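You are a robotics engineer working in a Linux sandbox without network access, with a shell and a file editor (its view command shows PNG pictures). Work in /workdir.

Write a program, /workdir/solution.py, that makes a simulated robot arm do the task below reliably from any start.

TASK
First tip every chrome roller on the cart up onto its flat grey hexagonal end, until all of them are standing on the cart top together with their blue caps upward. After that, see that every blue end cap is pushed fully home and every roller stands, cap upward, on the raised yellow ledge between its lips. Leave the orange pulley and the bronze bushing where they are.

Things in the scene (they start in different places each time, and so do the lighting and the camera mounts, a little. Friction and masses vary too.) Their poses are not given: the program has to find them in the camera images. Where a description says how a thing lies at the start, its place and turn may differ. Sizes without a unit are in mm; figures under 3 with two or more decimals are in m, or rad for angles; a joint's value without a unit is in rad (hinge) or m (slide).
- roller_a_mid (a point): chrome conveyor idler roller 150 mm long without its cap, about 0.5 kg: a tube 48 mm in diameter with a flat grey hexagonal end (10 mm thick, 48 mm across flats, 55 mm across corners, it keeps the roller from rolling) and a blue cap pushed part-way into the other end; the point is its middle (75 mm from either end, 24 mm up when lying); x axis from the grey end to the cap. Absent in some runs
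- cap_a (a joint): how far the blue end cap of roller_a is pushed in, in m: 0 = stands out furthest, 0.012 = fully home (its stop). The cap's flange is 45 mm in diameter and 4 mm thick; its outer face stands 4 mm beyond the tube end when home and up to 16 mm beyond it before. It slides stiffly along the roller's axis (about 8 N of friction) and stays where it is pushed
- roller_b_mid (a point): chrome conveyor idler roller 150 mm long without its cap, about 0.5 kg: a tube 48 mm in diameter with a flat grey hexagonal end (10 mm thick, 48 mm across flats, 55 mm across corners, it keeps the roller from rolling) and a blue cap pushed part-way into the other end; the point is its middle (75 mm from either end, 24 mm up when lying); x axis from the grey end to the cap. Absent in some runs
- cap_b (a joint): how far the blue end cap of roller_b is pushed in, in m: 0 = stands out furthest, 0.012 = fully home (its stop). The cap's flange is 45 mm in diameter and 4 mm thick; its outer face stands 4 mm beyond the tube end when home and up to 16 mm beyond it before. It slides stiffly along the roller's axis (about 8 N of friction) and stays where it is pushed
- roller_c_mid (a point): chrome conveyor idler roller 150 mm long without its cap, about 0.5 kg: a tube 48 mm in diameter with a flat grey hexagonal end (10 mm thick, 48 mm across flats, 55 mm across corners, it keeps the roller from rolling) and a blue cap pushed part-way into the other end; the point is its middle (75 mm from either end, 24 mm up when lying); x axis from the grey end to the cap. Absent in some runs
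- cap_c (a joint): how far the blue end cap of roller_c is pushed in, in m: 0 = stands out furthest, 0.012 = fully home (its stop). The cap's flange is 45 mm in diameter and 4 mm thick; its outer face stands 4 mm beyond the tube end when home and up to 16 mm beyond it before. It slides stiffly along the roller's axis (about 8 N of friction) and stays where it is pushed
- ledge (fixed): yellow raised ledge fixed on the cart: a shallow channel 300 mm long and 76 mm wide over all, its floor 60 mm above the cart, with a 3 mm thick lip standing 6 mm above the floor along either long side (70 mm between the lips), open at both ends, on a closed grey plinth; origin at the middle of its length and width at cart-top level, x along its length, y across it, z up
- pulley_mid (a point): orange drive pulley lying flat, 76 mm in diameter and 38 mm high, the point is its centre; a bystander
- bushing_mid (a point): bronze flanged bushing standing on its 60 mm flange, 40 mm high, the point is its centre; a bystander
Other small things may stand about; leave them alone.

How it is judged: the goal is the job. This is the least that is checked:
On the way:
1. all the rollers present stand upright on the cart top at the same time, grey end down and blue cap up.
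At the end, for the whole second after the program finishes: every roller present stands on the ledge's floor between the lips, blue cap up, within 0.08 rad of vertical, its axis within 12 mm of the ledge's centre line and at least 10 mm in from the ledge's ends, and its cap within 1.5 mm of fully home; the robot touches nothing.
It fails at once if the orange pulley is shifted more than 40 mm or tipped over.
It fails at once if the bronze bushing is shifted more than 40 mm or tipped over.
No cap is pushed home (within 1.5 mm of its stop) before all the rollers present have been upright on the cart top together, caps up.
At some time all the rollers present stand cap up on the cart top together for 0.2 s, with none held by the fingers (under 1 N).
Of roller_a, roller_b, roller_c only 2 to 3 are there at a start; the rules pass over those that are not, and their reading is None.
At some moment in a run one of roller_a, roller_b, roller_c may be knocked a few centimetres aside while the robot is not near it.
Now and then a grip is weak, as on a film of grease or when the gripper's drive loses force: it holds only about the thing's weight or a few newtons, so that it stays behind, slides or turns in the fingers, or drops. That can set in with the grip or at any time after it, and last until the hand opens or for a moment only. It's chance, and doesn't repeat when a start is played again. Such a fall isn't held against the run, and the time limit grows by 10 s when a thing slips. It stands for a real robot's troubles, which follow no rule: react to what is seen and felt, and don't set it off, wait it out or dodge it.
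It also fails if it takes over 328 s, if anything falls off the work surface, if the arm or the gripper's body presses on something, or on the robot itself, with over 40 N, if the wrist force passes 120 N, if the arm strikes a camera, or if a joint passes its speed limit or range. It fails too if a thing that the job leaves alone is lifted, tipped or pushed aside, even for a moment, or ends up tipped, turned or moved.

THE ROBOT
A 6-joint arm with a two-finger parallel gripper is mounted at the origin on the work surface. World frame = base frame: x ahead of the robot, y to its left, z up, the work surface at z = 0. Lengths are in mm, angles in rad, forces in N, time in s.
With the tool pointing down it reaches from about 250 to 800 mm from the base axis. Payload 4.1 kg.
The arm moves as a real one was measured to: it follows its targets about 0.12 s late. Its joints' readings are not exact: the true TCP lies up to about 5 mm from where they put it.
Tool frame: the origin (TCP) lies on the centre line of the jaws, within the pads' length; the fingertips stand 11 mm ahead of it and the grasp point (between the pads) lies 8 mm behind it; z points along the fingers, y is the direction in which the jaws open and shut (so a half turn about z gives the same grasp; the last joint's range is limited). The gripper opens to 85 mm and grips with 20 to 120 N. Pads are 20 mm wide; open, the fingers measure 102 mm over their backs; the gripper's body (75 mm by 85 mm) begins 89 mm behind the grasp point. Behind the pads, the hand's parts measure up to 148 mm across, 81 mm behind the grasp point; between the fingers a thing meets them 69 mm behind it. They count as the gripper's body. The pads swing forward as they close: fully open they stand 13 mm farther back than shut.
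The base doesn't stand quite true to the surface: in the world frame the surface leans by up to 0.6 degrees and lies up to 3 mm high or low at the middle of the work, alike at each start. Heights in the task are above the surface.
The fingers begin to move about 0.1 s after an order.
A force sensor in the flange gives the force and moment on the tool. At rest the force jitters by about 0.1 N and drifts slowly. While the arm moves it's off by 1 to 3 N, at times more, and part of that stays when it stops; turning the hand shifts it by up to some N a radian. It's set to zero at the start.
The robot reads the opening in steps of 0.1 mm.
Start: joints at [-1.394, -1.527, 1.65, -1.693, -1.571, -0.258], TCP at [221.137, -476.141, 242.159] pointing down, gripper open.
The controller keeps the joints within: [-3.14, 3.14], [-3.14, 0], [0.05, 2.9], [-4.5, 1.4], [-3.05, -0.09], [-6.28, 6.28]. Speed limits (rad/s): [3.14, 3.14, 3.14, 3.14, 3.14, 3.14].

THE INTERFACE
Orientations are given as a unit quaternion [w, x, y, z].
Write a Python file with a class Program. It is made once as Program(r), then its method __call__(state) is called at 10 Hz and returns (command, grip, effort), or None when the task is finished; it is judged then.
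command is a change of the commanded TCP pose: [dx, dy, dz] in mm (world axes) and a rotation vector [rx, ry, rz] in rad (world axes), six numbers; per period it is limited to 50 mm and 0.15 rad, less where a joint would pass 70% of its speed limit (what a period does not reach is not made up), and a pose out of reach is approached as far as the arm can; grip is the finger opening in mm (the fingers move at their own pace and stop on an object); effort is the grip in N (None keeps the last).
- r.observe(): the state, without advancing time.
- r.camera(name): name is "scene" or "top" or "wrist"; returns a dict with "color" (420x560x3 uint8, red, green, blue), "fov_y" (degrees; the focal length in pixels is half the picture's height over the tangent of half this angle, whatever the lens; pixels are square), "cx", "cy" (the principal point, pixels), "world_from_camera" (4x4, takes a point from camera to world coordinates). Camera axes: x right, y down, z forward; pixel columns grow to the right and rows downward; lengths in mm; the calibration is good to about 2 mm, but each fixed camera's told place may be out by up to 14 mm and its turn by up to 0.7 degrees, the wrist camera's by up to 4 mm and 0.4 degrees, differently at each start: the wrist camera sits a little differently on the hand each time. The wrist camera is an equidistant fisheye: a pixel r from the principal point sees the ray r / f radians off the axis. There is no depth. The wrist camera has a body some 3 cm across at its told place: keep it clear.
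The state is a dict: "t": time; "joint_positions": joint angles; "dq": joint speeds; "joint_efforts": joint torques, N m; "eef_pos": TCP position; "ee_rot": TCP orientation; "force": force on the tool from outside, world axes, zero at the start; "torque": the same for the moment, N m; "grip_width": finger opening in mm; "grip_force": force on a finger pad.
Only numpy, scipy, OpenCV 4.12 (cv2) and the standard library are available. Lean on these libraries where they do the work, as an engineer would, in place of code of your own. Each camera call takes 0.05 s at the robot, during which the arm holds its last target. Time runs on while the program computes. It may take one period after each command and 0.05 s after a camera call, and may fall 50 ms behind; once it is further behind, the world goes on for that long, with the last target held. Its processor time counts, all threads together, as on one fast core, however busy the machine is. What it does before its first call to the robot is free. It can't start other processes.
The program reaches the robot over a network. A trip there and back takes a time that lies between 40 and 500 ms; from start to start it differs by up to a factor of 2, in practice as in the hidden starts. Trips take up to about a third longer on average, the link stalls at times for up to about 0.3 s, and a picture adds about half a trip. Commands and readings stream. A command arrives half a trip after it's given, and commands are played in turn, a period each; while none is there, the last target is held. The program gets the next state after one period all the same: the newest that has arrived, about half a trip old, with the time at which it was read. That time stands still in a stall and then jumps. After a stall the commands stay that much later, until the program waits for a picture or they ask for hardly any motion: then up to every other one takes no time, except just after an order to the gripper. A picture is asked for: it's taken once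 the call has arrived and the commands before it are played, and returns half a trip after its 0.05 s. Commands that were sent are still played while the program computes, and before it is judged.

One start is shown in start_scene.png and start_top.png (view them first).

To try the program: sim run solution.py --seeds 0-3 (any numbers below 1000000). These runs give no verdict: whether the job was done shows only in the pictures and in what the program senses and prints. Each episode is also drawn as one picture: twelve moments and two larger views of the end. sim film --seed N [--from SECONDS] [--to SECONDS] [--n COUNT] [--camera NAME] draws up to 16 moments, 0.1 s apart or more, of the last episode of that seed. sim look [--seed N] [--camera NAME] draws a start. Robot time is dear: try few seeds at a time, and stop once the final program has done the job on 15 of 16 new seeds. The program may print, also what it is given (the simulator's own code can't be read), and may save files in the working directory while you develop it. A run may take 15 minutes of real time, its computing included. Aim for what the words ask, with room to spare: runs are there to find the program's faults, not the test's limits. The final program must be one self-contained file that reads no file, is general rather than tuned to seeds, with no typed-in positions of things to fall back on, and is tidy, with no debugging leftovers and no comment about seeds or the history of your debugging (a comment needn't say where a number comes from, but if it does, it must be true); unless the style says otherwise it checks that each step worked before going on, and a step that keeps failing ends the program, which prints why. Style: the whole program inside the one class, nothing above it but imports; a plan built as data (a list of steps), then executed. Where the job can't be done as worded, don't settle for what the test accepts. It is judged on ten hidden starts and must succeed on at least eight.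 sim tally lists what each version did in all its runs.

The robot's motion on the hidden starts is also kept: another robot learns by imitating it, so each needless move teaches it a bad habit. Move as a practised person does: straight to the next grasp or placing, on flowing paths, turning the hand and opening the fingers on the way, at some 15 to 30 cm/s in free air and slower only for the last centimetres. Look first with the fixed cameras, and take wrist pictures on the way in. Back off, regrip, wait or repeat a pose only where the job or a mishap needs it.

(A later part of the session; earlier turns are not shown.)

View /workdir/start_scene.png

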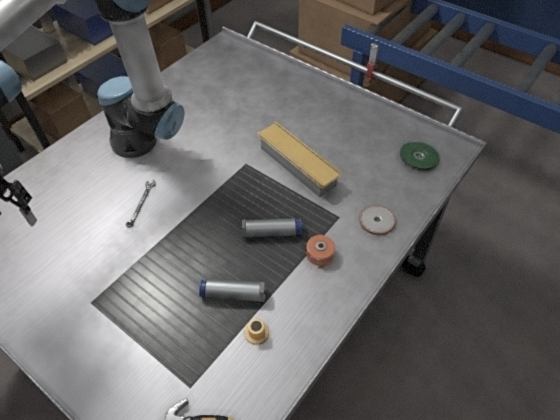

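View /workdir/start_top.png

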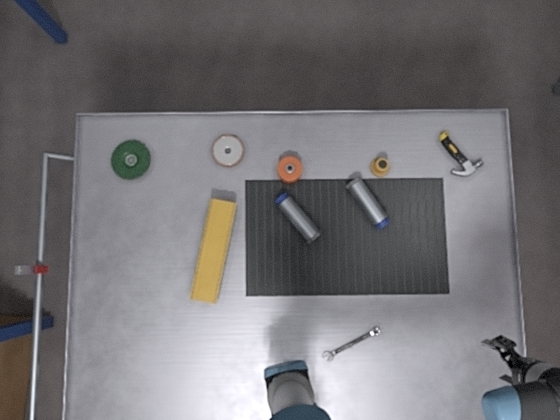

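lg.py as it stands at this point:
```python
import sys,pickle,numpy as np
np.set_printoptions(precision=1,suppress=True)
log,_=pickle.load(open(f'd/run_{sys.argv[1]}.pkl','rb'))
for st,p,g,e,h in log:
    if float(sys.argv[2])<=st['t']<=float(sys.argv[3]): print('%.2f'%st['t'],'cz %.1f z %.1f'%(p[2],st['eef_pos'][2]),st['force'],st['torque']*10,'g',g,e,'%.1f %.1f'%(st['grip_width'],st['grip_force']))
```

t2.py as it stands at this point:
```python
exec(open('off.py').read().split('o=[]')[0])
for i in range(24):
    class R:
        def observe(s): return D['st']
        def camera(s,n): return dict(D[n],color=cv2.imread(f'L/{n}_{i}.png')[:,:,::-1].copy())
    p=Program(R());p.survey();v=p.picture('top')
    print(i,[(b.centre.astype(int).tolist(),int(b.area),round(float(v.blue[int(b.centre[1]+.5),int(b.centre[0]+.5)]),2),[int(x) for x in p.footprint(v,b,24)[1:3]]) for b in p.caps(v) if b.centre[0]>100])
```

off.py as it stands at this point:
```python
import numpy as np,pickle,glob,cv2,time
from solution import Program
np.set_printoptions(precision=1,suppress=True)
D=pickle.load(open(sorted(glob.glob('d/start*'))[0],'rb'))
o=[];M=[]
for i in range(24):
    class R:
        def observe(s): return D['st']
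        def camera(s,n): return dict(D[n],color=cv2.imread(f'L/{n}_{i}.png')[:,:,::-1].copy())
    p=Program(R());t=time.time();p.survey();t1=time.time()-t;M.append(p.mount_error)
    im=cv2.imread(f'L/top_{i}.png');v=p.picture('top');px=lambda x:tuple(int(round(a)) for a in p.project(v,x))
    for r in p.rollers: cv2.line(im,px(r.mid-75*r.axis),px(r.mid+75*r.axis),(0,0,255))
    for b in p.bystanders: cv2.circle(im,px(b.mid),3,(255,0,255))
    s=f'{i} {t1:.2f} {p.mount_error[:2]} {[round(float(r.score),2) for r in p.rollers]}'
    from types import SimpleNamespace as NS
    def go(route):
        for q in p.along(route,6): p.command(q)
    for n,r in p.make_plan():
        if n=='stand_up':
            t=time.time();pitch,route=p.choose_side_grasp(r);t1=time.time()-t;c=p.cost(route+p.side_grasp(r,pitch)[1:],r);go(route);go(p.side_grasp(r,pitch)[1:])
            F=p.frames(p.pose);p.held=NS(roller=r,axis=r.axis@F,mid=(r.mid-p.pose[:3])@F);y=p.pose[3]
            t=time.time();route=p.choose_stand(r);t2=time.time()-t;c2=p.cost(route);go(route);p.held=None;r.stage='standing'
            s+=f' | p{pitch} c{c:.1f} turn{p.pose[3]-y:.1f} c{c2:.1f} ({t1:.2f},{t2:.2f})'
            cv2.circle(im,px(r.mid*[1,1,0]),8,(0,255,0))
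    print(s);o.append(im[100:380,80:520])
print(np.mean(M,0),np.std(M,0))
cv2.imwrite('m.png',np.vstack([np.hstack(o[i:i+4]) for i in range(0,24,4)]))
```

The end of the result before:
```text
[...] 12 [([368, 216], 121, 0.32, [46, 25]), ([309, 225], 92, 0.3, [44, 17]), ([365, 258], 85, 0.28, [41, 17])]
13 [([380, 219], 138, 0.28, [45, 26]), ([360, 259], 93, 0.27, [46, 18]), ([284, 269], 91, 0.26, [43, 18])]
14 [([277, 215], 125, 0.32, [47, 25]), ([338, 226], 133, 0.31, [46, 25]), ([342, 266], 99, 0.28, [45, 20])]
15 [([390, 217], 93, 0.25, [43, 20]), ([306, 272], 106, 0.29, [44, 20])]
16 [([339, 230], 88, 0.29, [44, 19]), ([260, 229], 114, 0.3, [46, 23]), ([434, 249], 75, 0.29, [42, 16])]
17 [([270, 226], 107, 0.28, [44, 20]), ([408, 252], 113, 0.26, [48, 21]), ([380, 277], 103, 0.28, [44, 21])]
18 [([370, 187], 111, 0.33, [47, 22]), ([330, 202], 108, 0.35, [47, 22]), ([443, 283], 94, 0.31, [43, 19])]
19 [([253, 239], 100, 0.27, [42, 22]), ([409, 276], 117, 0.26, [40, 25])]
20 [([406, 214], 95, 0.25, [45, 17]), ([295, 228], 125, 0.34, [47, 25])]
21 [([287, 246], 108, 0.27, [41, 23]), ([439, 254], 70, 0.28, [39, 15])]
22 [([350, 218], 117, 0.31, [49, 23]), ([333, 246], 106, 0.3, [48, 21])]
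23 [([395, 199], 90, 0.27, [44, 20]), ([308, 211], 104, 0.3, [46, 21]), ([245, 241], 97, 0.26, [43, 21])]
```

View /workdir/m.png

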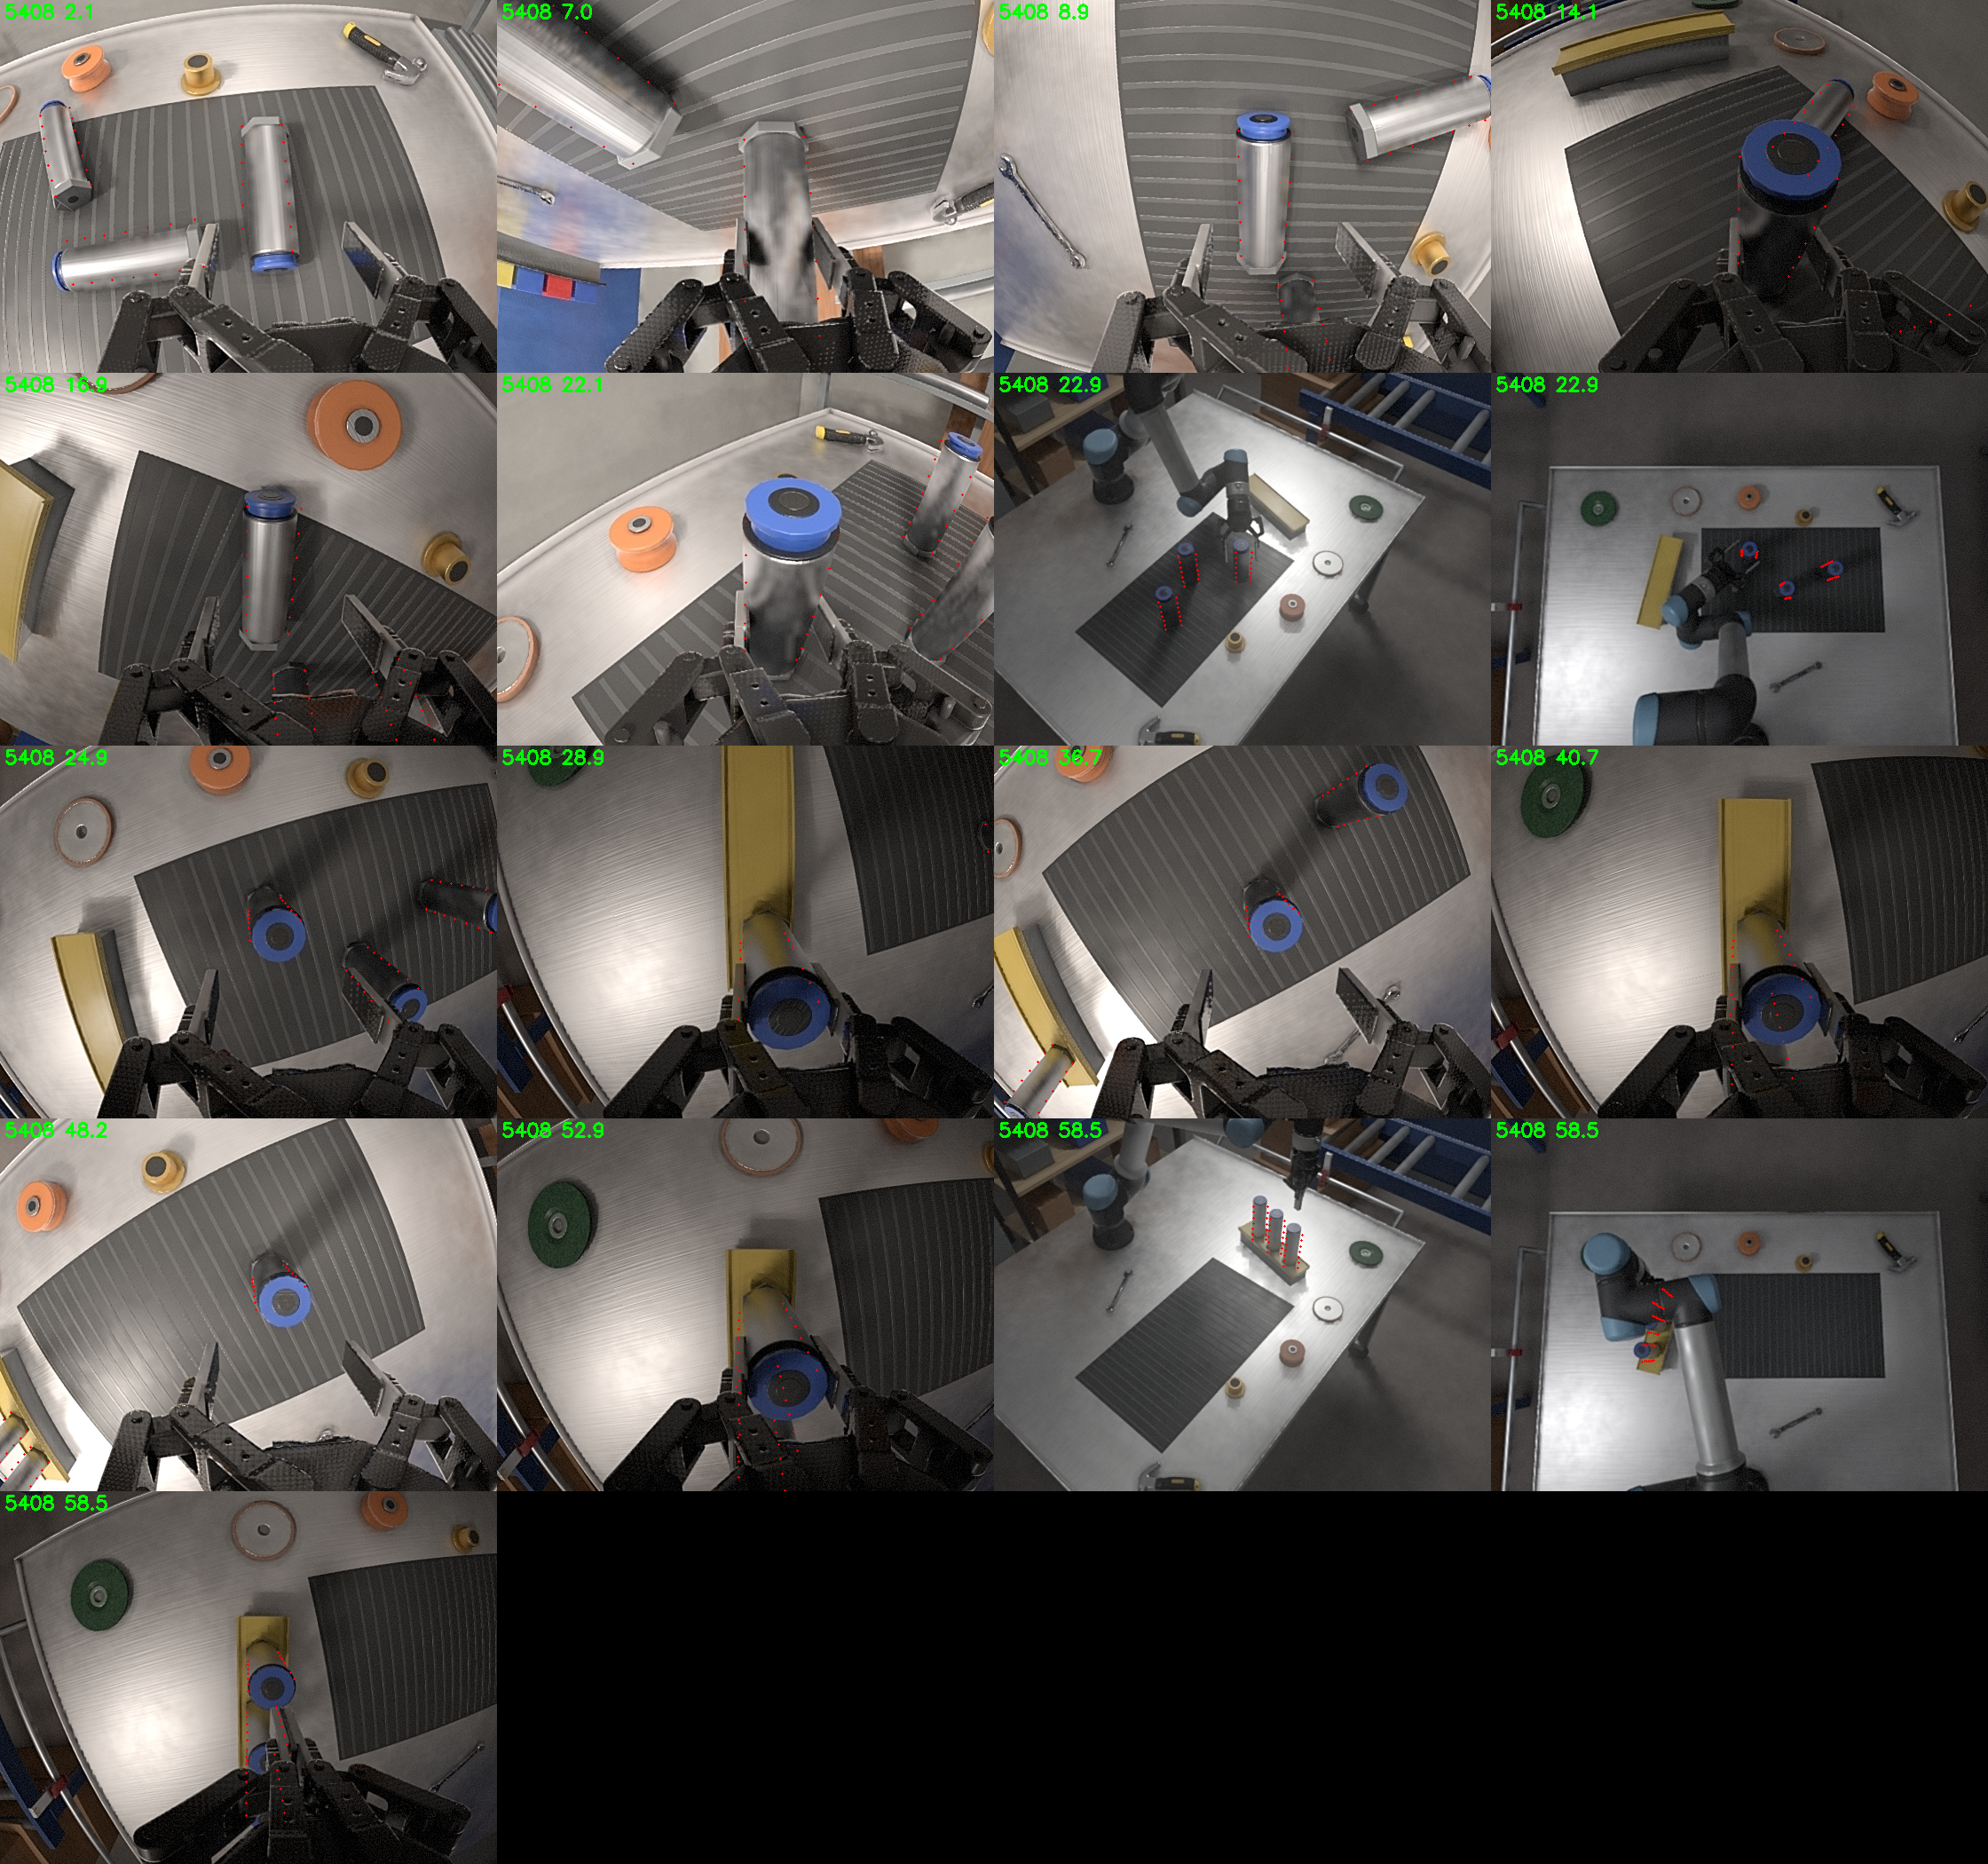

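```bash
cd /workdir; python3 lg.py 5408 26.2 27.2;echo; python3 lg.py 5408 38 39;echo; python3 lg.py 5408 41.2 42.5; echo;python3 lg.py 5408 53.7 54.6; echo; python3 lg.py 5408 13.4 14.6
cat > t2.py <<'E'
exec(open('off.py').read().split('o=[]')[0])
o=[]
for i in range(24):
    class R:
        def observe(s): return D['st']
        def camera(s,n): return dict(D[n],color=cv2.imread(f'L/{n}_{i}.png')[:,:,::-1].copy())
    p=Program(R());p.survey();v=p.picture('top')
    print(i,[(b.centre.astype(int).tolist(),int(b.area),p.footprint(v,b,24)[0][:2].astype(int).tolist(),[int(x) for x in p.footprint(v,b,24)[1:3]]) for b in p.blobs(v.blue,.08,.15,4) if (b.centre[0]<100 or b.centre[1]>310) and p.footprint(v,b,24)[1]<80])
    if i in(5,21): o.append(np.hstack([cv2.imread(f'L/top_{i}.png'),np.dstack([np.clip(v.blue*800,0,255).astype(np.uint8)]*3)]))
cv2.imwrite('m.png',np.vstack(o))
E
python3 t2.py
```

View /workdir/m.png

```text
26.29 cz 116.0 z 126.9 [-7.7 -1.3 -0.9] [-0.6  2.3  0.5] g 85.0 30.0 85.0 0.0
26.39 cz 116.0 z 120.6 [-7.4 -2.3  0.1] [-0.5  2.5  0.6] g 20.0 80.0 85.0 0.0
26.49 cz 116.0 z 117.4 [-7.6 -1.6  0.2] [-0.6  2.4  0.5] g 20.0 80.0 85.0 0.0
26.60 cz 116.0 z 116.2 [-8.  -1.9 -0.3] [-0.7  2.4  0.5] g 20.0 80.0 79.1 0.0
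26.70 cz 116.0 z 116.0 [-7.8 -1.6 -0.4] [-0.6  2.4  0.6] g 20.0 80.0 64.2 0.0
26.80 cz 116.0 z 116.0 [-7.8 -2.1 -0.5] [-0.6  2.5  0.5] g 20.0 80.0 49.1 0.0
26.89 cz 118.9 z 116.6 [-8.6 -1.9  6.2] [0.9 4.5 0.6] g 20.0 80.0 44.9 82.4
26.92 cz 127.7 z 116.7 [-8.5 -2.1  6.2] [0.9 4.5 0.6] g 20.0 80.0 44.9 82.4
26.92 cz 144.3 z 116.7 [-8.5 -2.1  6.2] [0.9 4.5 0.6] g 20.0 80.0 44.9 82.4
27.20 cz 162.9 z 118.2 [-7.6 -1.7 -5.3] [-0.5  1.8  0.6] g 20.0 80.0 44.9 82.2

38.02 cz 116.0 z 120.4 [-6.6  0.2  0.3] [-0.   1.9  0.5] g 20.0 80.0 85.0 0.0
38.12 cz 116.0 z 117.3 [-5.7 -1.6 -0.1] [-0.2  1.6  0.3] g 20.0 80.0 85.0 0.0
38.23 cz 116.0 z 116.2 [-5.1 -1.5 -0.1] [-0.4  1.5  0.2] g 20.0 80.0 77.9 0.0
38.33 cz 116.0 z 116.0 [-4.5 -1.1 -0.5] [-0.2  1.3  0.3] g 20.0 80.0 62.9 0.0
38.42 cz 116.0 z 116.0 [-4.7 -0.9  0.2] [-0.2  1.4  0.3] g 20.0 80.0 49.1 0.0
38.52 cz 118.9 z 116.7 [-7.1 -0.3  9.1] [1.8 7.  0.6] g 20.0 80.0 44.9 81.4
38.63 cz 127.7 z 116.6 [-6.3 -0.5  5.2] [-0.3  2.5  0.5] g 20.0 80.0 44.9 81.4
38.73 cz 144.3 z 117.5 [-5.2 -0.2 -1.9] [-0.3  1.1  0.5] g 20.0 80.0 47.4 12.9
38.83 cz 162.9 z 122.6 [-6.2 -0.  -6.8] [-0.1  2.   0.3] g 20.0 80.0 44.4 88.4
38.93 cz 177.9 z 134.2 [-5.6 -0.4 -7. ] [-1.3  1.9  0.4] g 20.0 80.0 44.4 88.5

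41.26 cz 185.8 z 194.3 [-7.6 -1.9 -4.8] [-0.5  2.3  0.6] g 20.0 80.0 44.4 88.8
41.35 cz 185.0 z 190.8 [-7.2 -1.4 -6.3] [-0.2  2.1  0.6] g 20.0 80.0 44.4 88.8
41.45 cz 183.5 z 187.4 [-7.2 -2.  -5.7] [-0.2  2.1  0.6] g 20.0 30.0 44.4 88.8
41.56 cz 182.0 z 185.2 [-8.3 -1.2 -5.2] [-0.1  2.2  0.6] g 20.0 30.0 44.4 88.8
41.65 cz 180.5 z 184.0 [-8.3 -1.6 -5.9] [-0.3  2.2  0.7] g 20.0 30.0 44.4 88.8
41.75 cz 183.7 z 183.4 [-11.3  -3.3  11.5] [-6.6 13.4  0.8] g 20.0 30.0 44.4 90.3
41.85 cz 183.7 z 183.2 [-14.5  -5.1  24.4] [-11.   22.5   0.8] g 66.0 30.0 44.4 91.7
41.96 cz 183.7 z 183.5 [-9.6 -2.7  4.5] [-0.6  7.8  0.8] g 66.0 30.0 44.4 90.0
42.05 cz 183.7 z 183.3 [-7.9 -2.  -1.3] [-0.6  2.6  0.6] g 66.0 30.0 49.1 0.0
42.15 cz 186.0 z 183.6 [-7.9 -2.  -0.1] [-0.6  2.5  0.6] g 66.0 30.0 64.0 0.0
42.26 cz 192.8 z 183.7 [-7.8 -1.9 -0.6] [-0.7  2.5  0.6] g 66.0 30.0 66.0 0.0
42.35 cz 206.4 z 184.6 [-7.8 -2.4 -0.7] [-0.7  2.5  0.5] g 66.0 30.0 66.0 0.0
42.45 cz 222.3 z 188.5 [-8.2 -2.2 -1.2] [-0.5  2.7  0.6] g 66.0 30.0 66.0 0.0

53.77 cz 182.0 z 185.1 [-8.9 -2.2 -5.5] [-0.6  2.4  0.7] g 20.0 30.0 44.8 82.2
53.87 cz 180.5 z 183.8 [-8.2 -2.4 -5.2] [-0.5  2.3  0.7] g 20.0 30.0 44.8 82.2
53.98 cz 179.0 z 182.2 [-7.8 -2.6 -5.5] [-0.6  2.2  0.6] g 20.0 30.0 44.8 82.2
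54.08 cz 181.7 z 181.4 [-10.2  -3.    7.9] [-3.4 10.4  0.7] g 20.0 30.0 44.8 83.1
54.17 cz 181.7 z 181.2 [-12.6  -4.4  17.3] [-6.6 17.6  0.6] g 66.0 30.0 44.8 84.0
54.27 cz 181.7 z 181.4 [-9.  -2.3  2.5] [-0.2  6.3  0.8] g 66.0 30.0 44.8 83.0
54.37 cz 181.7 z 181.3 [-8.4 -1.6  0.3] [-0.7  3.1  0.7] g 66.0 30.0 50.8 0.0
54.47 cz 184.0 z 181.6 [-7.6 -1.   0.5] [-0.3  2.4  0.7] g 66.0 30.0 65.1 0.0
54.58 cz 191.1 z 181.7 [-7.9 -1.5  0.8] [-0.3  2.4  0.6] g 66.0 30.0 66.0 0.0

13.47 cz 79.5 z 83.5 [ -9.6  -9.4 -10.7] [-25.   15.    2.1] g 20.0 30.0 42.8 82.1
13.57 cz 78.0 z 82.0 [ -8.8  -9.8 -11. ] [-25.1  14.6   2.2] g 20.0 30.0 42.8 82.1
13.68 cz 76.5 z 80.5 [ -8.6  -9.7 -10.8] [-25.1  14.8   1.8] g 20.0 30.0 42.8 82.1
13.78 cz 75.0 z 79.0 [ -8.4  -9.6 -10.7] [-25.2  14.6   1.8] g 20.0 30.0 42.8 82.1
13.88 cz 73.5 z 77.4 [ -8.8  -9.2 -10.8] [-24.8  14.6   2. ] g 20.0 30.0 42.8 82.1
13.97 cz 76.4 z 76.1 [-12.2  -8.6   1.9] [-1.8  5.7  7.5] g 20.0 30.0 42.8 82.7
14.08 cz 76.4 z 75.8 [-15.6  -7.8  23.2] [ 42.7 -11.6  16.6] g 85.0 30.0 42.8 83.9
14.32 cz 76.4 z 76.2 [-8.3 -9.6 -8.2] [-20.7   9.9   0.8] g 85.0 30.0 42.8 82.4
14.43 cz 76.4 z 76.2 [ -9.1 -10.4  -6.3] [-15.1   9.2   2.3] g 85.0 30.0 50.0 0.0
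14.53 cz 78.4 z 76.4 [ -9.  -10.   -5.2] [-14.6   8.5   1.8] g 85.0 30.0 63.7 0.0
0 [([35, 319], 168, [301, 736], [49, 30]), ([8, 326], 208, [283, 813], [54, 33])]
1 [([41, 325], 138, [284, 716], [37, 31]), ([12, 331], 334, [266, 798], [79, 37])]
2 [([33, 314], 112, [314, 741], [32, 28]), ([8, 319], 220, [302, 812], [55, 35])]
3 [([48, 304], 151, [344, 697], [36, 35])]
4 [([46, 317], 155, [307, 703], [43, 31])]
5 [([37, 319], 123, [302, 730], [35, 30]), ([10, 325], 256, [284, 807], [66, 34])]
6 [([37, 315], 163, [313, 729], [47, 30]), ([10, 321], 271, [297, 808], [66, 35])]
7 [([44, 313], 172, [318, 709], [43, 33])]
8 [([30, 309], 129, [328, 750], [40, 30]), ([6, 314], 174, [315, 817], [43, 33])]
9 [([43, 325], 117, [285, 712], [39, 26])]
10 [([36, 300], 138, [357, 733], [35, 33]), ([10, 305], 295, [342, 809], [68, 38])]
11 [([50, 320], 148, [297, 690], [37, 33])]
12 [([34, 315], 108, [312, 737], [29, 28]), ([8, 321], 222, [298, 812], [55, 33])]
13 []
14 [([36, 303], 170, [345, 733], [41, 37]), ([9, 310], 273, [328, 811], [63, 38])]
15 []
16 [([52, 325], 164, [282, 684], [43, 33])]
17 []
18 [([48, 302], 149, [349, 699], [45, 30])]
19 [([38, 318], 140, [304, 726], [38, 31]), ([9, 324], 255, [287, 807], [64, 36])]
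20 [([33, 313], 128, [318, 741], [33, 32]), ([8, 318], 250, [304, 811], [59, 38])]
21 [([30, 325], 155, [283, 748], [37, 34]), ([6, 331], 201, [267, 816], [43, 40])]
22 [([44, 321], 158, [296, 707], [40, 31])]
23 [([40, 304], 125, [343, 721], [34, 29]), ([12, 310], 342, [327, 802], [79, 36])]
```

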